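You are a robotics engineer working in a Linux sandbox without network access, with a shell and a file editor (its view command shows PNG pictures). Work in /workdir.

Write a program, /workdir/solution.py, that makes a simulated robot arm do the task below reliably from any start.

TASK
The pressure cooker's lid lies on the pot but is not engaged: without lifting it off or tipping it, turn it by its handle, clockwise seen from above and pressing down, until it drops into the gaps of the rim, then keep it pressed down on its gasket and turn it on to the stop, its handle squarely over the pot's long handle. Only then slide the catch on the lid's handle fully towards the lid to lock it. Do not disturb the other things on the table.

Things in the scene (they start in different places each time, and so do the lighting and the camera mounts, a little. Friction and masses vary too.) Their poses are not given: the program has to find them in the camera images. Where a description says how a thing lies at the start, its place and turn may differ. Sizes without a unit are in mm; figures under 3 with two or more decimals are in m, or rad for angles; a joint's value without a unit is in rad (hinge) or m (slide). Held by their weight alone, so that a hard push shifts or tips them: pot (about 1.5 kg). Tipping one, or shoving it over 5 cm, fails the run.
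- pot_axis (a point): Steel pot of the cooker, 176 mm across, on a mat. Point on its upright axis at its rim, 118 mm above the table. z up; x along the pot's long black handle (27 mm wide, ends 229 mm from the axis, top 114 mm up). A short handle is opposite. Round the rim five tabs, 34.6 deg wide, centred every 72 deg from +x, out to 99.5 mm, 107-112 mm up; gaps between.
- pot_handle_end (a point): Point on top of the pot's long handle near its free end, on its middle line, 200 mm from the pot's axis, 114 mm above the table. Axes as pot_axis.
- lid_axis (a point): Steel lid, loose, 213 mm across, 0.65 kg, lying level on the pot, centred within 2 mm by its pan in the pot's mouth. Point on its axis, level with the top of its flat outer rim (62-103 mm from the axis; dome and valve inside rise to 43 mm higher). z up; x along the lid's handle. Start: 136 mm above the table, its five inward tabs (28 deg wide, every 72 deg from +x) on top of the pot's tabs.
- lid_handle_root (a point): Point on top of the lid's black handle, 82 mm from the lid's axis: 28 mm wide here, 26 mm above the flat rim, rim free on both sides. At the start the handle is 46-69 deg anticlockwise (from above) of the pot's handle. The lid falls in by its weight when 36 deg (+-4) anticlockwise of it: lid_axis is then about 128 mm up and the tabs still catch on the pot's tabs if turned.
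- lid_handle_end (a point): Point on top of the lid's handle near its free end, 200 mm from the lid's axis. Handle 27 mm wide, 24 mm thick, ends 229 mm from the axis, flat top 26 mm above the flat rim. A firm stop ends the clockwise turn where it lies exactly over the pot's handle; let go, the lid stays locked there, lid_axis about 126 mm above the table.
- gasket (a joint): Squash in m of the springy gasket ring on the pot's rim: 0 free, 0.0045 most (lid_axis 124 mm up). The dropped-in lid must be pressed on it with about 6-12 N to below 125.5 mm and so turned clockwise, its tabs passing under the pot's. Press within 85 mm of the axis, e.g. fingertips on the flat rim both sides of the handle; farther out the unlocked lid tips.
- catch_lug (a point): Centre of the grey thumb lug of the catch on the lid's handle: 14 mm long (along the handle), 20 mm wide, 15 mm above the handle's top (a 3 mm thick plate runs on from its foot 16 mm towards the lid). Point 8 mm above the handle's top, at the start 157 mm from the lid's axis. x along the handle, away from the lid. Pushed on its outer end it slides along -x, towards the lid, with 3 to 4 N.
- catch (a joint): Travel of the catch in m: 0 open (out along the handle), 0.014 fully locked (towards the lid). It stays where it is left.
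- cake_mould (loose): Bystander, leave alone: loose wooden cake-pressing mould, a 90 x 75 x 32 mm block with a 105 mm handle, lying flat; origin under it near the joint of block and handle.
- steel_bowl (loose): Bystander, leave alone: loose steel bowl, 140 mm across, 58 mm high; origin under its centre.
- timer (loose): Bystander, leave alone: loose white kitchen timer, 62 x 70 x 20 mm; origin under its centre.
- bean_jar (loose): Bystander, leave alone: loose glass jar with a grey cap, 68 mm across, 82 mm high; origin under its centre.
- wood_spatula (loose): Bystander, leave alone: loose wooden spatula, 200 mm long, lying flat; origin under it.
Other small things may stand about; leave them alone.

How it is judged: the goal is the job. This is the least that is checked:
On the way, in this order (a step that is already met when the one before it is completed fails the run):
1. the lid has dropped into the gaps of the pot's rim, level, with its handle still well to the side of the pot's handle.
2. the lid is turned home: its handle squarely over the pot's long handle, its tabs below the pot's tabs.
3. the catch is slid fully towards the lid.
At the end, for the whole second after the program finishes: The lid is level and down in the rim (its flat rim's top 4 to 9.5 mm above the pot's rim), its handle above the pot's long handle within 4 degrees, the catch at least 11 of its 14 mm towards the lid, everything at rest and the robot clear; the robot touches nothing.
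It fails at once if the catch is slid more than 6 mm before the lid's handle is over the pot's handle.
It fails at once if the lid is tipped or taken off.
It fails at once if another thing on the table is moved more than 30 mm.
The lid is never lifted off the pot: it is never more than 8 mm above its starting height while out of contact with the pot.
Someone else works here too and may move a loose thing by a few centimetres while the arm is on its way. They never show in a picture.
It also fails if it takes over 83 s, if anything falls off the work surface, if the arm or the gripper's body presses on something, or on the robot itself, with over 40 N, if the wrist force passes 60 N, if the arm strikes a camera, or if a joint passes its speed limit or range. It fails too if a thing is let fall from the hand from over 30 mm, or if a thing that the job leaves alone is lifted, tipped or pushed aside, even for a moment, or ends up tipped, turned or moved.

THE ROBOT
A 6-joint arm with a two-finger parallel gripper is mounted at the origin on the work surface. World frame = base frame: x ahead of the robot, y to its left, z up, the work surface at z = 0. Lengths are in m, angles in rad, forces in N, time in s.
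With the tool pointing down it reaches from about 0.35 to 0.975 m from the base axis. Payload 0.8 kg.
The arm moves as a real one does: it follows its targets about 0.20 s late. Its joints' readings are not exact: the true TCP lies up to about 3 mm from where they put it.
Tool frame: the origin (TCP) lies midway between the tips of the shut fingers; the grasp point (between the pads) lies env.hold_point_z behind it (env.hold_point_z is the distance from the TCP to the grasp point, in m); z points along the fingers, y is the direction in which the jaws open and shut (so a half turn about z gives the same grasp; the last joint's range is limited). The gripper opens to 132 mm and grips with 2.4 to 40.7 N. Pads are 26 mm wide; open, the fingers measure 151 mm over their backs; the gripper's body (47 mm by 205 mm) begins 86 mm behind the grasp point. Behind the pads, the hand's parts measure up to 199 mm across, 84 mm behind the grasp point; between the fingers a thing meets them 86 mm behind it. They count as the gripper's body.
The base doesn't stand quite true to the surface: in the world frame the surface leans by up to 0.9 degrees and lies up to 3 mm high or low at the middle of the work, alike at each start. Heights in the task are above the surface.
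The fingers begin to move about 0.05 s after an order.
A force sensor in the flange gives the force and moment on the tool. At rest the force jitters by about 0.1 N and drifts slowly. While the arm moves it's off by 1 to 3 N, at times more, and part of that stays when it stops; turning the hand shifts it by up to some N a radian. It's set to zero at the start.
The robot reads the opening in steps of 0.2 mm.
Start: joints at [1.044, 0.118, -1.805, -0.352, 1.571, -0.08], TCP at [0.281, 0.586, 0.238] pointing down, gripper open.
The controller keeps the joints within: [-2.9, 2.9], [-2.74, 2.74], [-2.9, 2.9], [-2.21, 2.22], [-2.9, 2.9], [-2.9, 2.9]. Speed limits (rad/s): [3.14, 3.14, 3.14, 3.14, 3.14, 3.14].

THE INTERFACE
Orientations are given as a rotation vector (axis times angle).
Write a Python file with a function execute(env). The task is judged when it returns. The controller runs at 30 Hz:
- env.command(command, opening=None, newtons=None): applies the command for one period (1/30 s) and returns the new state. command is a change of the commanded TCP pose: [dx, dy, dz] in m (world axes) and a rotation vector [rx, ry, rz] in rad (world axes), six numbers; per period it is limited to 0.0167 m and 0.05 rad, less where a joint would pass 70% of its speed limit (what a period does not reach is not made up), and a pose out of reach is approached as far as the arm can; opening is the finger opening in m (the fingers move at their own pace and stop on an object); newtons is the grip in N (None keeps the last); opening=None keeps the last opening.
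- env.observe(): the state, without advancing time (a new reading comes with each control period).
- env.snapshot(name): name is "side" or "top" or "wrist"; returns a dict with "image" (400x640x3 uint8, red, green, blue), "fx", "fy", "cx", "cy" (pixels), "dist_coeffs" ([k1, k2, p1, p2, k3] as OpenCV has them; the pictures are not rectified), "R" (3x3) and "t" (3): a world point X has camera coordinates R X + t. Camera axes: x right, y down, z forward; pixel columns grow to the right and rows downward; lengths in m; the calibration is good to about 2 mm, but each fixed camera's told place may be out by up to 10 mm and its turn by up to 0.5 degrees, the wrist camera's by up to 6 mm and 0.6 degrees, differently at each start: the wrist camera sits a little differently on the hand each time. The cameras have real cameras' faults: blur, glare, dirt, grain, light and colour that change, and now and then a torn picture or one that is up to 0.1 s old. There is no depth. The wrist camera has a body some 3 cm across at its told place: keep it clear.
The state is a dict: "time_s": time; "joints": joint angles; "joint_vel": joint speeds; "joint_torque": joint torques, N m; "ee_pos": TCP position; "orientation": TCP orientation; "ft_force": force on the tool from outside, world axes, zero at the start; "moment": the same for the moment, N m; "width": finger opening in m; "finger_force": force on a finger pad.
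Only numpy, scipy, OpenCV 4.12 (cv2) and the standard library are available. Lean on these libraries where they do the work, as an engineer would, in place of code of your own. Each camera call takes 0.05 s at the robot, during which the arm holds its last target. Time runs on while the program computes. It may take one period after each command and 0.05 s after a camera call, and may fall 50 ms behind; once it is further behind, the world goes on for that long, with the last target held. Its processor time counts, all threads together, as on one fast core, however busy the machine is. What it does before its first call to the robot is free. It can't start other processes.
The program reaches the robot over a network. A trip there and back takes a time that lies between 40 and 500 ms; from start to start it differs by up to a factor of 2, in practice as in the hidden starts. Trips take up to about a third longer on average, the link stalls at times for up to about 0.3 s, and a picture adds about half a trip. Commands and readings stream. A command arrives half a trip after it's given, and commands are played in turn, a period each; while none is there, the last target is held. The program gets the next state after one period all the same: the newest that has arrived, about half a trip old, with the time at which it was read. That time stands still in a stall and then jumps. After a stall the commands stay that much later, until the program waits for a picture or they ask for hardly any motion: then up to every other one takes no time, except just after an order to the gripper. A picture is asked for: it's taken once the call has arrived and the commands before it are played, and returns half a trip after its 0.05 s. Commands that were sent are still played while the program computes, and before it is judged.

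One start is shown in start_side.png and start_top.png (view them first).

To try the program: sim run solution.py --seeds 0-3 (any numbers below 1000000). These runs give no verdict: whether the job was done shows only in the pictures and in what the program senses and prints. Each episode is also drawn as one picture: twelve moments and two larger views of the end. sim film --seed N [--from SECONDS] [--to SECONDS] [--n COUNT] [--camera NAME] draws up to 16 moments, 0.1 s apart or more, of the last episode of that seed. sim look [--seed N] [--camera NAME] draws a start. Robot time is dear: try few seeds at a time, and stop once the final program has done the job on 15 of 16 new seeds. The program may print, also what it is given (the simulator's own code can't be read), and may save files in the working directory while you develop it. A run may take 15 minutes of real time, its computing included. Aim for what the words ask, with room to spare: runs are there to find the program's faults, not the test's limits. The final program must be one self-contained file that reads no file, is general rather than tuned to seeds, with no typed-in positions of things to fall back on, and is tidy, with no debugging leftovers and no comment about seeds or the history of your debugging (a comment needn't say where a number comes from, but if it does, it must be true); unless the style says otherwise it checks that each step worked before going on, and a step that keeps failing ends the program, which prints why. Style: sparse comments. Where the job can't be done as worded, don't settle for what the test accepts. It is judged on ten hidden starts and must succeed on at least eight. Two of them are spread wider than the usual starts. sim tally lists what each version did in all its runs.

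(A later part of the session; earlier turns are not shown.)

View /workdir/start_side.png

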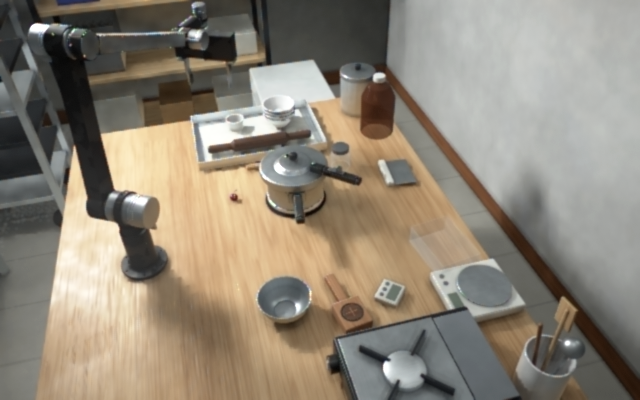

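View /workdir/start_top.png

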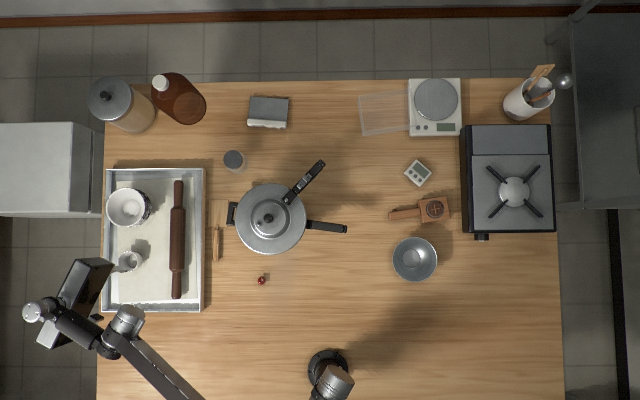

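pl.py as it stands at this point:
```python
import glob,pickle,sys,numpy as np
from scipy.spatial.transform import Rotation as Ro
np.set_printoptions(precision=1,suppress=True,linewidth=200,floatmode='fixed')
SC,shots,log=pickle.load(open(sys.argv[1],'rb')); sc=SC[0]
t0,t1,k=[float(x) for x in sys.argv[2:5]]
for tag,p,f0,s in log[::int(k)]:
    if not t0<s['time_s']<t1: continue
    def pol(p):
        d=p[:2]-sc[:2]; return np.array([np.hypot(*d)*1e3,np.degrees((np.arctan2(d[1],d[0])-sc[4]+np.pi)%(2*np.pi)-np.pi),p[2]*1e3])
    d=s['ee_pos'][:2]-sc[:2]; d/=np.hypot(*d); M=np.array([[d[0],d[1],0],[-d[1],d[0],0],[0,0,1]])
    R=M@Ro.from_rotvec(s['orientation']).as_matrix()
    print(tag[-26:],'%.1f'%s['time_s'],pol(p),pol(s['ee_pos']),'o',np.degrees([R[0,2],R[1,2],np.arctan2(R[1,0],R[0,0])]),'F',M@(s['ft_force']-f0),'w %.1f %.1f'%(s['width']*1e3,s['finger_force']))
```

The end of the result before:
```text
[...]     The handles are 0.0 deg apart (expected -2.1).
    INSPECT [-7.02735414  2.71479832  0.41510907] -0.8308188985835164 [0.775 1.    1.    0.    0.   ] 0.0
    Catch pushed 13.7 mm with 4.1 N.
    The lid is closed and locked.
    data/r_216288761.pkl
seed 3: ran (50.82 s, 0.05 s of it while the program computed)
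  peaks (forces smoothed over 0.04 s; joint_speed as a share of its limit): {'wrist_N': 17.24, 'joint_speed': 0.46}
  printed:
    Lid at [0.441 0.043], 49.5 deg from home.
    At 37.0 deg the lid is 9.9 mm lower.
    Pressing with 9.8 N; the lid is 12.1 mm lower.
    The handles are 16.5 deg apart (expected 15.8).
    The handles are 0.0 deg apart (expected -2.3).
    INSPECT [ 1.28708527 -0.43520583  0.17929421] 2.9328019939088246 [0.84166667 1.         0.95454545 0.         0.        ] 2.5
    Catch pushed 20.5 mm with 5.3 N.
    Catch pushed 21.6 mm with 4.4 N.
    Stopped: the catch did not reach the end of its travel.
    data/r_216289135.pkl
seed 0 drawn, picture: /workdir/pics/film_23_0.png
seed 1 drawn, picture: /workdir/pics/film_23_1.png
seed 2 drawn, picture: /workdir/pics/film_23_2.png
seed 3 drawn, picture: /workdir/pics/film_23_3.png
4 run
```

```bash
cd /workdir; python3 pl.py data/r_216257438.pkl 28.5 36 6; echo; python3 pl.py data/r_216289135.pkl 27 49 8; echo;  python3 pl.py data/r_216288761.pkl 13 24 8
cat > sh.py <<'E'
import pickle,sys,cv2,numpy as np
T=[]
for f in sys.argv[1:]:
    SC,shots,log=pickle.load(open(f,'rb')); S=[s for n,_,s in shots if n=='wrist'][-4:]
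    T.append(np.hstack([cv2.resize((np.clip(s['image'][:330,170:470,::-1]/np.percentile(s['image'],99),0,1)**.7*255).astype('u1'),None,fx=1.5,fy=1.5) for s in S]))
cv2.imwrite('m.png',np.vstack(T))
E
python3 sh.py data/r_216291733.pkl data/r_216257438.pkl data/r_216288761.pkl data/r_216289135.pkl
```

View /workdir/m.png

```text
turn_home/turn_to/advance 28.6 [ 77.0   2.1 117.9] [ 80.8   8.5 123.5] o [ 4.6  0.3 -0.2] F [-1.6  0.0  9.9] w 28.2 18.5
turn_home/turn_to/advance 28.8 [ 77.1   0.9 117.9] [ 80.8   7.2 123.5] o [ 4.6  0.4 -0.2] F [-1.6  0.5  9.9] w 28.2 18.4
turn_home/turn_to/advance 29.0 [ 77.2  -0.3 117.9] [ 80.8   6.0 123.5] o [ 4.5  0.4 -0.1] F [-1.8  1.6 10.2] w 28.2 18.3
turn_home/turn_to/advance 29.2 [ 77.3  -1.3 117.8] [ 80.8   4.8 123.5] o [ 4.5  0.4 -0.0] F [-1.3  1.3  9.6] w 28.2 18.2
turn_home/turn_to/advance 29.4 [ 77.4  -2.2 117.8] [ 80.8   3.9 123.5] o [4.5 0.5 0.1] F [-1.7  0.9 10.1] w 28.2 18.2
turn_home/turn_to/advance 29.6 [ 77.5  -3.0 117.8] [ 80.9   3.0 123.5] o [4.5 0.5 0.2] F [-1.2  1.3  9.9] w 28.2 18.4
turn_home/turn_to/advance 29.8 [ 77.5  -3.7 117.8] [ 81.0   2.1 123.5] o [4.5 0.5 0.3] F [-1.5  1.1  9.5] w 28.2 18.5
lose_lid/turn_home/advance 30.0 [ 77.6  -4.3 117.8] [ 81.0   1.4 123.5] o [4.5 0.5 0.4] F [-1.1  0.8  9.7] w 28.2 18.4
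lose_lid/turn_home/advance 30.2 [ 77.7  -4.9 117.7] [ 81.1   0.7 123.5] o [4.5 0.5 0.4] F [-1.9  2.0  9.3] w 28.2 18.5
lose_lid/turn_home/advance 30.4 [ 77.7  -5.6 117.7] [ 81.1   0.1 123.5] o [4.5 0.6 0.4] F [-1.3  2.5  9.4] w 28.2 18.5
lose_lid/turn_home/advance 30.6 [ 77.8  -6.2 117.6] [ 81.1  -0.5 123.5] o [4.5 0.6 0.4] F [-1.3  2.2  9.4] w 28.2 18.7
lose_lid/turn_home/advance 30.8 [ 77.8  -6.8 117.6] [ 81.1  -1.0 123.5] o [4.5 0.6 0.4] F [-1.6  2.6  9.4] w 28.2 18.8
lose_lid/turn_home/advance 31.0 [ 77.9  -7.4 117.5] [ 81.0  -1.4 123.5] o [4.5 0.6 0.4] F [-1.5  2.0  8.9] w 28.2 18.4
check_gap/look/hold 31.2 [ 77.9  -7.6 117.5] [ 80.7  -2.0 123.5] o [4.5 0.6 0.5] F [-2.1  1.5  9.8] w 28.2 18.4
check_gap/look/hold 31.4 [ 77.9  -7.6 117.5] [ 80.6  -2.4 123.5] o [4.4 0.6 0.5] F [-1.7  1.2 10.2] w 28.2 17.9
check_gap/look/hold 31.8 [ 77.9  -7.6 117.5] [ 80.6  -2.5 123.5] o [4.4 0.7 0.5] F [-1.9  0.9 10.2] w 28.2 17.9
close_lid/release/hold 32.0 [ 77.9  -7.6 117.5] [ 80.6  -2.5 123.4] o [4.4 0.7 0.5] F [-2.1  0.8 10.0] w 28.2 17.9
release/set_load/move 32.2 [ 78.0  -7.5 117.7] [ 80.6  -2.5 123.4] o [4.4 0.7 0.5] F [-1.8  0.9 10.1] w 28.2 17.9
release/set_load/move 32.4 [ 78.5  -6.4 119.1] [ 80.6  -2.5 123.5] o [4.4 0.6 0.5] F [-1.7  1.2 10.0] w 28.2 17.9
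release/set_load/move 32.6 [ 79.3  -5.0 121.0] [ 80.6  -2.5 123.5] o [4.4 0.6 0.5] F [-1.9  1.1  9.5] w 28.2 17.7
release/set_load/move 32.8 [ 80.0  -3.9 122.6] [ 80.5  -2.5 123.5] o [4.4 0.6 0.6] F [-1.7  1.4  8.3] w 28.2 16.5
close_lid/release/hold 33.0 [ 80.2  -3.6 122.9] [ 80.5  -2.5 124.0] o [4.2 0.4 0.6] F [-1.7  0.6  8.2] w 28.2 14.4
close_lid/release/hold 33.2 [ 80.2  -3.6 122.9] [ 81.7  -4.2 123.5] o [ 4.4 -0.0  2.4] F [-5.3 -8.3 14.9] w 49.2 11.0
release/set_load/move 33.4 [ 80.2  -3.6 123.1] [ 81.7  -4.0 123.5] o [4.4 0.0 2.2] F [-3.9 -7.1 13.2] w 54.7 9.3
release/set_load/move 33.6 [ 80.4  -3.3 125.2] [ 81.7  -4.0 123.5] o [ 4.4 -0.0  2.2] F [-4.8 -7.4 13.4] w 55.0 9.4
release/set_load/move 33.8 [ 80.7  -2.9 128.5] [ 81.6  -4.1 123.7] o [ 4.3 -0.2  2.2] F [-3.6 -5.4 11.1] w 55.0 8.8
release/set_load/move 34.0 [ 80.9  -2.6 131.5] [ 81.5  -4.1 124.5] o [ 4.2 -0.3  2.2] F [-1.7 -2.3  6.9] w 55.0 8.0
release/rise_to/move 34.2 [ 81.0  -2.5 132.9] [ 80.6  -4.1 125.7] o [ 3.9 -0.4  2.2] F [-1.4 -0.4  4.9] w 55.0 6.2
release/rise_to/move 34.4 [ 81.0  -2.5 151.7] [ 77.1  -4.5 126.0] o [ 3.0 -0.5  1.6] F [-2.4 -0.4  1.2] w 55.0 0.6
release/rise_to/move 34.6 [ 81.0  -2.5 180.2] [ 73.1  -3.8 138.8] o [ 2.4 -0.4  1.9] F [-4.0 -0.9 -1.0] w 55.0 0.0
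release/rise_to/move 34.8 [ 81.0  -2.5 195.0] [ 75.9  -2.0 167.3] o [ 2.7  0.1 -0.1] F [-4.0 -0.4 -1.2] w 55.0 0.0
close_lid/inspect_lid/move 35.0 [ 67.8  -2.5 217.0] [ 78.1  -2.0 188.7] o [ 3.1  0.1 -0.2] F [-3.9 -0.4  0.3] w 64.8 0.0
close_lid/inspect_lid/move 35.2 [ 38.9  -2.5 265.1] [ 75.5  -6.0 205.1] o [ 3.2 -0.6  3.4] F [-2.9 -1.5 -1.4] w 102.8 0.0
inspect_lid/look/hold 35.4 [ 30.0  -2.5 280.0] [ 49.5  -3.4 249.4] o [ 1.1 -0.0  0.8] F [-4.4  0.5 -1.4] w 131.2 0.0
inspect_lid/look/hold 35.6 [ 30.0  -2.5 280.0] [ 31.0   0.1 274.7] o [ 0.3  0.1 -2.2] F [-4.0 -0.7 -0.3] w 131.9 0.0
inspect_lid/look/hold 35.8 [ 30.0  -2.5 280.0] [ 30.2  -3.6 277.7] o [-0.2 -0.0  1.2] F [-4.1 -0.5  0.4] w 131.9 0.0

turn_home/turn_to/advance 27.0 [ 77.6   9.7 118.9] [ 79.2  15.8 123.7] o [4.3 0.5 1.0] F [1.4 2.4 9.1] w 28.0 19.1
turn_home/turn_to/advance 27.3 [ 77.8   7.8 118.8] [ 79.1  14.5 123.6] o [4.3 0.4 0.8] F [ 0.2 -1.3 11.4] w 28.0 20.0
turn_home/turn_to/advance 27.5 [ 78.0   5.9 119.0] [ 78.9  12.7 123.6] o [4.3 0.4 0.4] F [ 0.0 -0.7 10.0] w 28.0 19.8
turn_home/turn_to/advance 27.8 [ 78.2   3.9 119.1] [ 78.7  10.9 123.6] o [4.3 0.5 0.4] F [ 1.6 -0.5 10.2] w 28.0 19.6
turn_home/turn_to/advance 28.1 [ 78.4   2.0 119.1] [ 78.8   9.0 123.6] o [4.3 0.5 0.5] F [ 1.5 -0.1 10.2] w 28.0 19.5
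turn_home/turn_to/advance 28.3 [ 78.6   0.3 119.1] [ 78.9   7.0 123.6] o [4.3 0.5 0.6] F [ 1.6  0.8 10.4] w 28.0 19.5
turn_home/turn_to/advance 28.6 [ 78.7  -1.1 119.1] [ 79.0   5.3 123.6] o [4.2 0.5 0.7] F [1.4 1.5 9.8] w 28.0 19.3
turn_home/turn_to/advance 28.9 [ 78.8  -2.3 119.1] [ 79.1   3.7 123.6] o [4.2 0.6 0.8] F [1.1 1.7 9.5] w 28.0 19.1
turn_home/turn_to/advance 29.1 [ 78.9  -3.3 119.0] [ 79.3   2.5 123.6] o [4.2 0.6 0.9] F [ 0.9  1.3 10.2] w 28.0 19.0
lose_lid/turn_home/advance 29.4 [ 79.0  -4.1 119.0] [ 79.4   1.4 123.6] o [4.2 0.6 1.0] F [ 1.3  1.5 10.8] w 28.0 18.9
lose_lid/turn_home/advance 29.7 [ 79.1  -5.0 119.1] [ 79.5   0.5 123.6] o [4.1 0.7 1.0] F [ 1.0  2.4 10.3] w 28.0 18.8
lose_lid/turn_home/advance 29.9 [ 79.2  -5.8 119.1] [ 79.5  -0.3 123.6] o [4.1 0.7 1.0] F [ 1.1  2.0 10.7] w 28.0 18.7
lose_lid/turn_home/advance 30.2 [ 79.3  -6.6 119.2] [ 79.5  -1.0 123.6] o [4.1 0.7 1.0] F [ 1.6  2.2 10.0] w 28.0 18.4
lose_lid/turn_home/advance 30.5 [ 79.4  -7.4 119.1] [ 79.4  -1.8 123.6] o [4.1 0.7 1.1] F [2.1 1.9 9.3] w 28.0 18.3
check_gap/look/hold 30.7 [ 79.4  -7.5 119.1] [ 79.3  -2.7 123.6] o [4.1 0.7 1.3] F [0.9 1.4 9.8] w 28.0 18.4
check_gap/look/hold 31.0 [ 79.4  -7.5 119.1] [ 79.3  -3.0 123.6] o [4.1 0.7 1.3] F [ 0.9  1.3 10.2] w 28.0 18.4
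close_lid/release/hold 31.5 [ 79.4  -7.5 119.1] [ 79.3  -3.0 123.5] o [4.1 0.7 1.3] F [ 0.7  1.2 10.2] w 28.0 18.5
release/set_load/move 31.8 [ 79.6  -7.0 119.7] [ 79.3  -3.0 123.5] o [4.1 0.7 1.3] F [ 0.8  1.0 10.1] w 28.0 18.5
release/set_load/move 32.0 [ 80.1  -5.6 121.4] [ 79.3  -3.0 123.6] o [4.0 0.7 1.3] F [ 0.9  1.8 10.1] w 28.0 18.3
release/set_load/move 32.3 [ 80.5  -4.3 122.9] [ 79.2  -3.2 123.5] o [4.0 0.6 1.4] F [ 0.7  1.3 10.0] w 28.0 18.0
close_lid/release/hold 32.5 [ 80.6  -4.2 123.1] [ 79.2  -3.1 123.8] o [4.0 0.5 1.4] F [1.0 0.1 8.3] w 28.0 23.7
release/set_load/move 32.8 [ 80.6  -4.2 123.1] [ 80.9  -4.3 123.6] o [4.5 0.2 2.6] F [-0.9 -8.2 16.3] w 54.5 10.7
release/set_load/move 33.1 [ 80.7  -3.9 125.9] [ 80.9  -4.4 123.7] o [4.5 0.2 2.8] F [-1.3 -8.4 16.7] w 55.0 10.2
release/set_load/move 33.4 [ 80.9  -3.3 130.3] [ 80.8  -4.5 123.8] o [ 4.3 -0.0  2.8] F [ 0.3 -4.0 11.6] w 55.0 9.3
release/set_load/move 33.6 [ 81.0  -3.0 132.6] [ 80.6  -4.6 125.5] o [ 4.1 -0.2  2.7] F [ 0.9 -0.0  5.6] w 55.0 7.5
release/rise_to/move 33.9 [ 81.0  -3.0 156.4] [ 80.0  -5.9 126.4] o [ 3.3 -0.5  3.1] F [ 1.1  2.1 -0.1] w 55.0 1.8
release/rise_to/move 34.2 [ 81.0  -3.0 190.8] [ 77.8  -4.7 147.8] o [ 2.9 -0.3  1.7] F [ 0.3 -0.1 -0.2] w 55.0 0.0
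close_lid/inspect_lid/move 34.4 [ 72.1  -3.0 209.9] [ 78.5  -4.0 181.3] o [ 3.0 -0.1  1.0] F [ 0.0 -1.2  0.4] w 55.0 0.0
close_lid/inspect_lid/move 34.7 [ 35.3  -3.0 271.2] [ 77.3  -6.0 201.9] o [ 3.4 -0.6  2.8] F [ 0.7 -0.8 -0.8] w 99.2 0.0
inspect_lid/look/hold 35.0 [ 30.0  -3.0 280.0] [ 44.3  -3.1 257.0] o [ 0.8 -0.0 -0.0] F [-0.2 -0.3  0.6] w 131.7 0.0
inspect_lid/look/hold 35.2 [ 30.0  -3.0 280.0] [ 31.6  -5.6 276.2] o [ 0.3 -0.3  2.8] F [ 0.8 -0.6  0.2] w 131.9 0.0
slide_catch/move 35.7 [ 31.4  -2.8 278.8] [ 30.4  -4.1 279.2] o [-0.1 -0.1  1.1] F [0.8 0.3 1.1] w 131.2 0.0
slide_catch/move 36.0 [ 41.3  -1.8 270.3] [ 30.2  -3.8 279.3] o [-0.1 -0.0  2.4] F [ 0.4 -0.4  0.3] w 90.1 0.0
slide_catch/move 36.3 [ 57.9  -0.8 255.9] [ 35.8   3.0 279.8] o [-0.1  0.8  3.7] F [-0.3 -0.5  0.4] w 88.0 0.0
slide_catch/move 36.5 [ 78.0  -0.2 238.6] [ 51.0   4.1 268.1] o [ 0.1  0.9 17.0] F [0.8 0.6 0.4] w 88.0 0.0
slide_catch/move 36.8 [ 98.4   0.1 221.1] [ 70.7   3.9 251.3] o [ 0.1  0.9 35.5] F [ 0.3 -0.2  0.5] w 88.0 0.0
slide_catch/move 37.1 [115.7   0.3 206.2] [ 91.2   3.7 233.8] o [ 0.1  0.9 55.0] F [ 0.2  1.8 -0.1] w 88.0 0.0
slide_catch/move 37.3 [126.6   0.4 196.8] [109.8   3.4 218.4] o [ 0.3  0.8 71.9] F [-0.5  1.8  0.8] w 88.0 0.0
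slide_catch/hold 37.6 [128.7   0.4 195.0] [123.2   2.9 208.0] o [ 0.5  0.7 83.5] F [-0.1  1.6 -0.1] w 88.0 0.0
slide_catch/hold 37.9 [128.7   0.4 195.0] [129.5   1.6 201.5] o [ 0.3  0.5 88.0] F [-0.3  0.9  0.2] w 88.0 0.0
slide_catch/move 38.1 [128.7   0.4 194.1] [129.5   0.4 195.8] o [ 0.1  0.0 89.4] F [ 0.2  0.3 -0.0] w 88.0 0.0
slide_catch/move 38.4 [128.7   0.4 187.6] [129.4   0.2 193.9] o [ 0.1 -0.0 89.7] F [0.8 0.2 0.2] w 88.0 0.0
slide_catch/move 38.7 [128.7   0.4 177.8] [129.3   0.1 188.1] o [ 0.0 -0.1 89.7] F [0.9 0.6 1.0] w 88.0 0.0
slide_catch/move 38.9 [128.7   0.4 167.5] [129.3   0.1 179.1] o [ 0.0 -0.1 89.7] F [ 0.2 -0.9 -0.2] w 88.0 0.0
slide_catch/move 39.2 [128.7   0.4 159.9] [128.7   0.2 168.6] o [ 0.0 -0.1 89.7] F [0.6 0.1 1.0] w 88.0 0.0
slide_catch/hold 39.4 [128.7   0.4 157.9] [128.6   0.2 161.0] o [ 0.0 -0.1 89.7] F [0.4 0.6 0.5] w 88.0 0.0
slide_catch/hold 39.7 [128.7   0.4 157.9] [128.6   0.3 157.8] o [ 0.1 -0.1 89.7] F [ 0.7 -0.3  1.2] w 88.0 0.0
slide_catch/hold 40.0 [128.7   0.4 157.9] [128.6   0.3 157.4] o [ 0.1 -0.1 89.7] F [0.6 0.0 1.2] w 88.0 0.0
slide_catch/hold 40.2 [128.7   0.4 157.9] [128.6   0.3 157.3] o [ 0.1 -0.1 89.7] F [ 0.6 -0.5  1.3] w 83.9 0.0
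slide_catch/hold 40.5 [128.7   0.4 157.9] [128.6   0.3 157.3] o [ 0.1 -0.1 89.7] F [ 0.8 -0.5  1.2] w 75.3 0.0
slide_catch/hold 40.8 [128.7   0.4 157.9] [131.4  -0.2 157.5] o [ 0.7 -0.3 90.3] F [ 2.1  0.5 -0.9] w 66.9 1.2
slide_catch/hold 41.1 [128.7   0.4 157.9] [131.9  -0.4 157.5] o [ 0.7 -0.4 90.2] F [ 3.1 -1.4  0.2] w 58.6 1.6
slide_catch/hold 41.3 [128.7   0.4 157.9] [130.3   0.1 157.7] o [ 0.3 -0.1 89.2] F [ 3.2 -0.7 -0.3] w 51.4 1.6
slide_catch/hold 41.6 [128.7   0.4 157.9] [130.4   0.0 157.7] o [ 0.4 -0.1 89.2] F [ 3.6 -0.9 -0.2] w 43.3 1.6
slide_catch/hold 41.9 [128.7   0.4 157.9] [131.3  -0.1 157.7] o [ 0.6 -0.2 90.1] F [ 5.8 -0.4 -0.4] w 34.7 2.3
slide_catch/hold 42.1 [128.7   0.4 157.9] [131.4  -0.1 157.7] o [ 0.6 -0.2 90.0] F [ 5.4 -0.1 -0.9] w 26.8 2.2
slide_catch/hold 42.4 [128.7   0.4 157.9] [131.2  -0.1 157.8] o [ 0.5 -0.2 90.0] F [ 5.4  0.1 -1.7] w 26.1 2.2
slide_catch/hold 42.7 [128.7   0.4 157.9] [131.2  -0.1 157.8] o [ 0.5 -0.2 90.0] F [ 5.4  0.1 -1.2] w 26.1 2.2
slide_catch/hold 42.9 [128.7   0.4 157.9] [131.2  -0.1 157.8] o [ 0.5 -0.2 90.0] F [ 5.5  0.1 -1.4] w 26.1 2.2
slide_catch/hold 43.2 [128.7   0.4 157.9] [131.2  -0.1 157.8] o [ 0.5 -0.2 90.0] F [ 5.6 -0.2 -1.5] w 26.1 2.2
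slide_catch/hold 43.5 [128.7   0.4 157.9] [121.1   2.4 157.7] o [-1.6  1.0 87.7] F [ 1.0 -0.1  0.4] w 56.6 0.0
slide_catch/hold 43.7 [128.7   0.4 157.9] [122.2   2.0 157.5] o [-1.1  0.7 88.3] F [ 0.0 -0.9  0.2] w 87.7 0.0
slide_catch/hold 44.0 [128.7   0.4 157.9] [122.0   1.9 157.4] o [-1.1  0.7 88.3] F [-0.3 -0.5  0.2] w 83.2 0.0
slide_catch/hold 44.3 [128.7   0.4 157.9] [122.2   2.0 157.6] o [-1.1  0.7 88.2] F [-0.3 -0.3  0.1] w 74.6 0.0
slide_catch/hold 44.5 [128.7   0.4 157.9] [122.1   2.0 157.4] o [-1.1  0.7 88.2] F [ 0.1 -0.7  0.3] w 66.2 0.0
slide_catch/hold 44.8 [128.7   0.4 157.9] [122.1   2.0 157.5] o [-1.1  0.7 88.2] F [-0.2  0.0 -0.1] w 57.6 0.0
slide_catch/hold 45.1 [128.7   0.4 157.9] [122.1   2.0 157.5] o [-1.1  0.7 88.2] F [ 0.1 -0.5 -0.3] w 49.2 0.0
slide_catch/hold 45.3 [128.7   0.4 157.9] [123.9   1.8 157.8] o [-1.0  0.7 88.3] F [ 0.4  0.5 -0.6] w 40.9 0.4
slide_catch/hold 45.6 [128.7   0.4 157.9] [127.7   0.9 157.8] o [-0.3  0.3 89.2] F [ 3.2  1.0 -1.9] w 32.5 1.7
slide_catch/hold 45.9 [128.7   0.4 157.9] [130.0   0.3 157.6] o [ 0.2 -0.0 89.7] F [ 4.2  0.4 -1.5] w 26.3 2.1
slide_catch/hold 46.1 [128.7   0.4 157.9] [130.1   0.2 157.6] o [ 0.2 -0.0 89.7] F [ 4.4  0.7 -1.6] w 26.1 2.1
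slide_catch/hold 46.4 [128.7   0.4 157.9] [130.1   0.2 157.6] o [ 0.2 -0.0 89.7] F [ 4.1  0.3 -1.6] w 26.1 2.1
slide_catch/hold 46.7 [128.7   0.4 157.9] [130.1   0.2 157.6] o [ 0.2 -0.0 89.7] F [ 4.4  0.4 -1.7] w 26.1 2.1
slide_catch/hold 46.9 [128.7   0.4 157.9] [130.1   0.2 157.6] o [ 0.2 -0.0 89.7] F [ 4.7  0.4 -1.5] w 26.1 2.1
slide_catch/hold 47.2 [128.7   0.4 157.9] [122.8   1.9 157.5] o [-1.1  0.7 88.0] F [1.4 0.3 0.2] w 61.9 0.0
rise_to/move 47.5 [128.7   0.4 164.0] [122.3   1.9 157.2] o [-1.2  0.7 88.0] F [-0.0  0.1  0.0] w 88.0 0.0
rise_to/move 47.7 [128.7   0.4 192.5] [123.8  -0.3 156.1] o [-0.9 -0.3 90.2] F [ 0.7  0.7 -0.4] w 88.0 0.0
rise_to/move 48.0 [128.7   0.4 231.2] [126.3   0.1 183.4] o [-0.3 -0.2 89.9] F [ 0.6 -0.0 -1.4] w 88.0 0.0
rise_to/move 48.3 [128.7   0.4 265.3] [126.5   0.3 220.4] o [-0.3 -0.1 89.7] F [0.1 0.2 0.4] w 88.0 0.0
rise_to/move 48.5 [128.7   0.4 280.0] [126.7   0.3 254.7] o [-0.2 -0.1 89.7] F [-0.3 -0.4 -0.0] w 88.0 0.0
hold 48.8 [128.7   0.4 280.0] [127.6   0.5 276.1] o [-0.0 -0.0 89.6] F [-0.1  0.3  0.1] w 88.0 0.0

/straddle/lower_to_contact 13.1 [ 81.0  46.7 139.3] [ 81.0  46.2 139.6] o [ 3.5 -0.1  0.5] F [-0.1 -0.2 -0.3] w 32.0 0.0
/straddle/lower_to_contact 13.4 [ 81.0  46.7 138.3] [ 81.0  46.2 138.5] o [ 3.5 -0.1  0.5] F [ 0.1 -0.3  0.1] w 32.0 0.0
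/straddle/lower_to_contact 13.6 [ 81.0  46.7 137.2] [ 80.9  46.2 137.5] o [ 3.5 -0.1  0.5] F [-0.1 -0.2 -0.2] w 32.0 0.0
/straddle/lower_to_contact 13.9 [ 81.0  46.7 136.1] [ 81.1  46.4 136.9] o [ 3.5 -0.0  0.8] F [-0.5 -0.3  0.3] w 32.0 0.6
/straddle/lower_to_contact 14.2 [ 81.0  46.7 135.1] [ 81.2  46.8 136.8] o [3.6 0.0 0.1] F [-1.1 -1.2  2.8] w 32.0 1.7
reach_handle/straddle/move 14.4 [ 81.0  46.7 135.7] [ 81.5  47.3 136.6] o [ 3.6  0.1 -0.5] F [-1.8 -1.8  5.1] w 32.0 3.0
drop_lid/set_load/move 14.7 [ 81.0  46.7 136.7] [ 81.5  47.4 136.6] o [ 3.6  0.1 -0.6] F [-1.8 -2.0  5.6] w 32.0 3.3
drop_lid/set_load/move 15.0 [ 80.3  45.8 136.7] [ 81.5  47.4 136.6] o [ 3.6  0.1 -0.6] F [-2.0 -2.0  5.5] w 32.0 3.2
drop_lid/turn_to/advance 15.2 [ 80.1  44.7 137.0] [ 81.5  47.4 136.6] o [ 3.7  0.2 -0.6] F [-1.6 -1.5  6.2] w 32.0 3.6
drop_lid/turn_to/advance 15.5 [ 80.2  42.8 137.6] [ 81.0  47.2 136.6] o [ 3.7  0.2 -1.8] F [-1.5 -0.6  7.7] w 32.0 3.5
drop_lid/turn_to/advance 15.8 [ 80.2  40.9 137.9] [ 79.5  45.4 136.6] o [ 3.5  0.1 -2.2] F [0.3 1.3 4.0] w 32.0 2.3
drop_lid/turn_to/advance 16.0 [ 80.3  39.2 137.9] [ 78.8  41.9 136.7] o [ 3.3  0.1 -0.2] F [1.1 3.9 3.1] w 32.0 2.1
drop_lid/turn_to/advance 16.3 [ 80.3  38.0 137.8] [ 78.2  39.6 136.7] o [ 3.4 -0.1  0.6] F [1.3 4.4 1.9] w 32.0 2.8
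drop_lid/turn_to/advance 16.6 [ 80.3  37.0 137.7] [ 78.4  38.0 136.7] o [ 3.3 -0.1  0.6] F [0.1 3.6 2.8] w 32.0 3.0
drop_lid/set_load/move 16.8 [ 80.4  36.5 137.4] [ 78.8  37.0 136.6] o [ 3.3 -0.1  0.5] F [-0.1  2.5  2.6] w 32.0 3.4
drop_lid/set_load/move 17.1 [ 80.8  36.2 136.3] [ 79.3  36.2 136.5] o [ 3.3 -0.1  0.3] F [-1.5  1.7  3.3] w 32.0 4.1
/drop_lid/lower_to_contact 17.4 [ 81.0  36.0 135.6] [ 79.6  36.0 136.3] o [ 3.3 -0.1  0.2] F [-2.1  1.4  4.0] w 32.0 4.3
/drop_lid/lower_to_contact 17.6 [ 81.0  36.0 134.5] [ 79.6  36.0 136.1] o [3.3 0.1 0.1] F [-2.4  0.7  4.5] w 32.0 5.1
/drop_lid/lower_to_contact 17.9 [ 81.0  36.0 133.5] [ 79.7  36.1 136.0] o [3.3 0.1 0.1] F [-3.0  0.0  5.1] w 32.0 5.9
check_gap/look/hold 18.1 [ 81.0  36.0 133.5] [ 79.7  36.1 136.0] o [3.4 0.2 0.1] F [-3.3 -0.6  5.9] w 32.0 6.6
check_gap/look/hold 18.6 [ 81.0  36.0 133.5] [ 79.7  36.1 135.9] o [3.4 0.2 0.1] F [-3.6 -0.4  6.4] w 32.0 6.8
drop_lid/set_load/move 18.9 [ 80.6  35.2 135.7] [ 79.7  36.1 135.9] o [3.4 0.2 0.1] F [-3.7 -0.7  6.5] w 32.0 6.8
drop_lid/turn_to/advance 19.2 [ 80.4  34.4 137.0] [ 79.7  36.1 136.0] o [3.4 0.2 0.1] F [-3.3 -0.3  6.7] w 32.0 6.7
drop_lid/turn_to/advance 19.4 [ 80.4  33.2 137.5] [ 79.9  35.8 136.0] o [3.4 0.2 0.1] F [-2.1  2.2  3.8] w 32.0 5.7
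drop_lid/set_load/move 19.7 [ 80.5  32.6 136.3] [ 83.7  29.9 130.9] o [ 3.8 -0.7  4.1] F [-0.1 -0.3 -0.7] w 32.0 0.0
drop_lid/set_load/move 20.0 [ 80.9  32.0 132.0] [ 82.7  29.9 132.8] o [ 3.5 -0.4  3.1] F [-1.3  0.2 -1.8] w 32.0 0.0
/drop_lid/lower_to_contact 20.2 [ 81.0  31.8 130.0] [ 82.5  31.5 134.5] o [ 3.6 -0.0  0.9] F [-1.6 -1.1 -1.4] w 32.0 0.4
/drop_lid/lower_to_contact 20.5 [ 81.0  31.8 129.0] [ 82.8  32.0 133.9] o [ 3.7  0.2 -0.2] F [-1.4 -1.6 -0.1] w 32.0 0.7
/drop_lid/lower_to_contact 20.8 [ 81.0  31.8 127.9] [ 81.2  31.6 129.3] o [3.3 0.1 0.1] F [-0.7 -0.0 -0.7] w 32.0 0.0
/drop_lid/lower_to_contact 21.0 [ 81.0  31.8 126.8] [ 81.2  31.8 128.3] o [ 3.5  0.0 -0.0] F [-1.5 -1.0  1.0] w 32.0 0.8
/drop_lid/lower_to_contact 21.3 [ 81.0  31.8 125.8] [ 81.2  31.8 127.4] o [ 3.5  0.0 -0.0] F [-2.0 -2.4  2.4] w 32.0 1.6
/drop_lid/lower_to_contact 21.6 [ 81.0  31.8 124.7] [ 81.2  32.0 126.6] o [ 3.5  0.1 -0.2] F [-1.6 -2.4  4.0] w 32.0 2.3
close_lid/turn_home/hold 21.8 [ 81.0  31.8 123.9] [ 81.2  32.1 125.7] o [ 3.5  0.1 -0.3] F [-1.4 -2.6  5.6] w 32.0 3.2
close_lid/turn_home/hold 22.1 [ 81.0  31.8 123.9] [ 81.6  32.5 125.5] o [ 3.6  0.2 -0.6] F [-0.4 -2.1  5.8] w 28.7 11.7
turn_home/set_load/move 22.4 [ 81.0  31.7 123.8] [ 81.6  32.5 125.4] o [ 3.6  0.2 -0.6] F [-1.4 -2.6  6.4] w 28.7 11.7
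turn_home/set_load/move 22.6 [ 80.6  30.7 122.9] [ 81.6  32.5 125.4] o [ 3.6  0.2 -0.6] F [-1.5 -3.0  6.2] w 28.7 11.7
turn_home/set_load/move 22.9 [ 80.0  29.3 121.3] [ 81.6  32.5 125.1] o [ 3.7  0.3 -0.6] F [-0.8 -1.9  7.1] w 28.7 11.6
turn_home/set_load/move 23.2 [ 79.5  27.8 119.8] [ 81.6  32.5 124.6] o [ 3.7  0.5 -0.5] F [-0.1 -0.4  8.4] w 28.7 12.3
turn_home/set_load/move 23.4 [ 79.2  26.9 119.0] [ 81.6  32.5 124.4] o [ 3.8  0.7 -0.6] F [-0.3 -0.6 11.2] w 28.7 15.1
turn_home/press/advance 23.7 [ 79.2  26.9 119.1] [ 81.6  32.4 124.4] o [ 3.9  0.9 -0.6] F [ 0.3  1.4 11.3] w 28.7 16.7
turn_home/press/advance 24.0 [ 79.2  26.9 119.2] [ 81.6  32.4 124.4] o [ 3.8  1.0 -0.5] F [ 0.4  2.1 10.5] w 28.7 16.4
```

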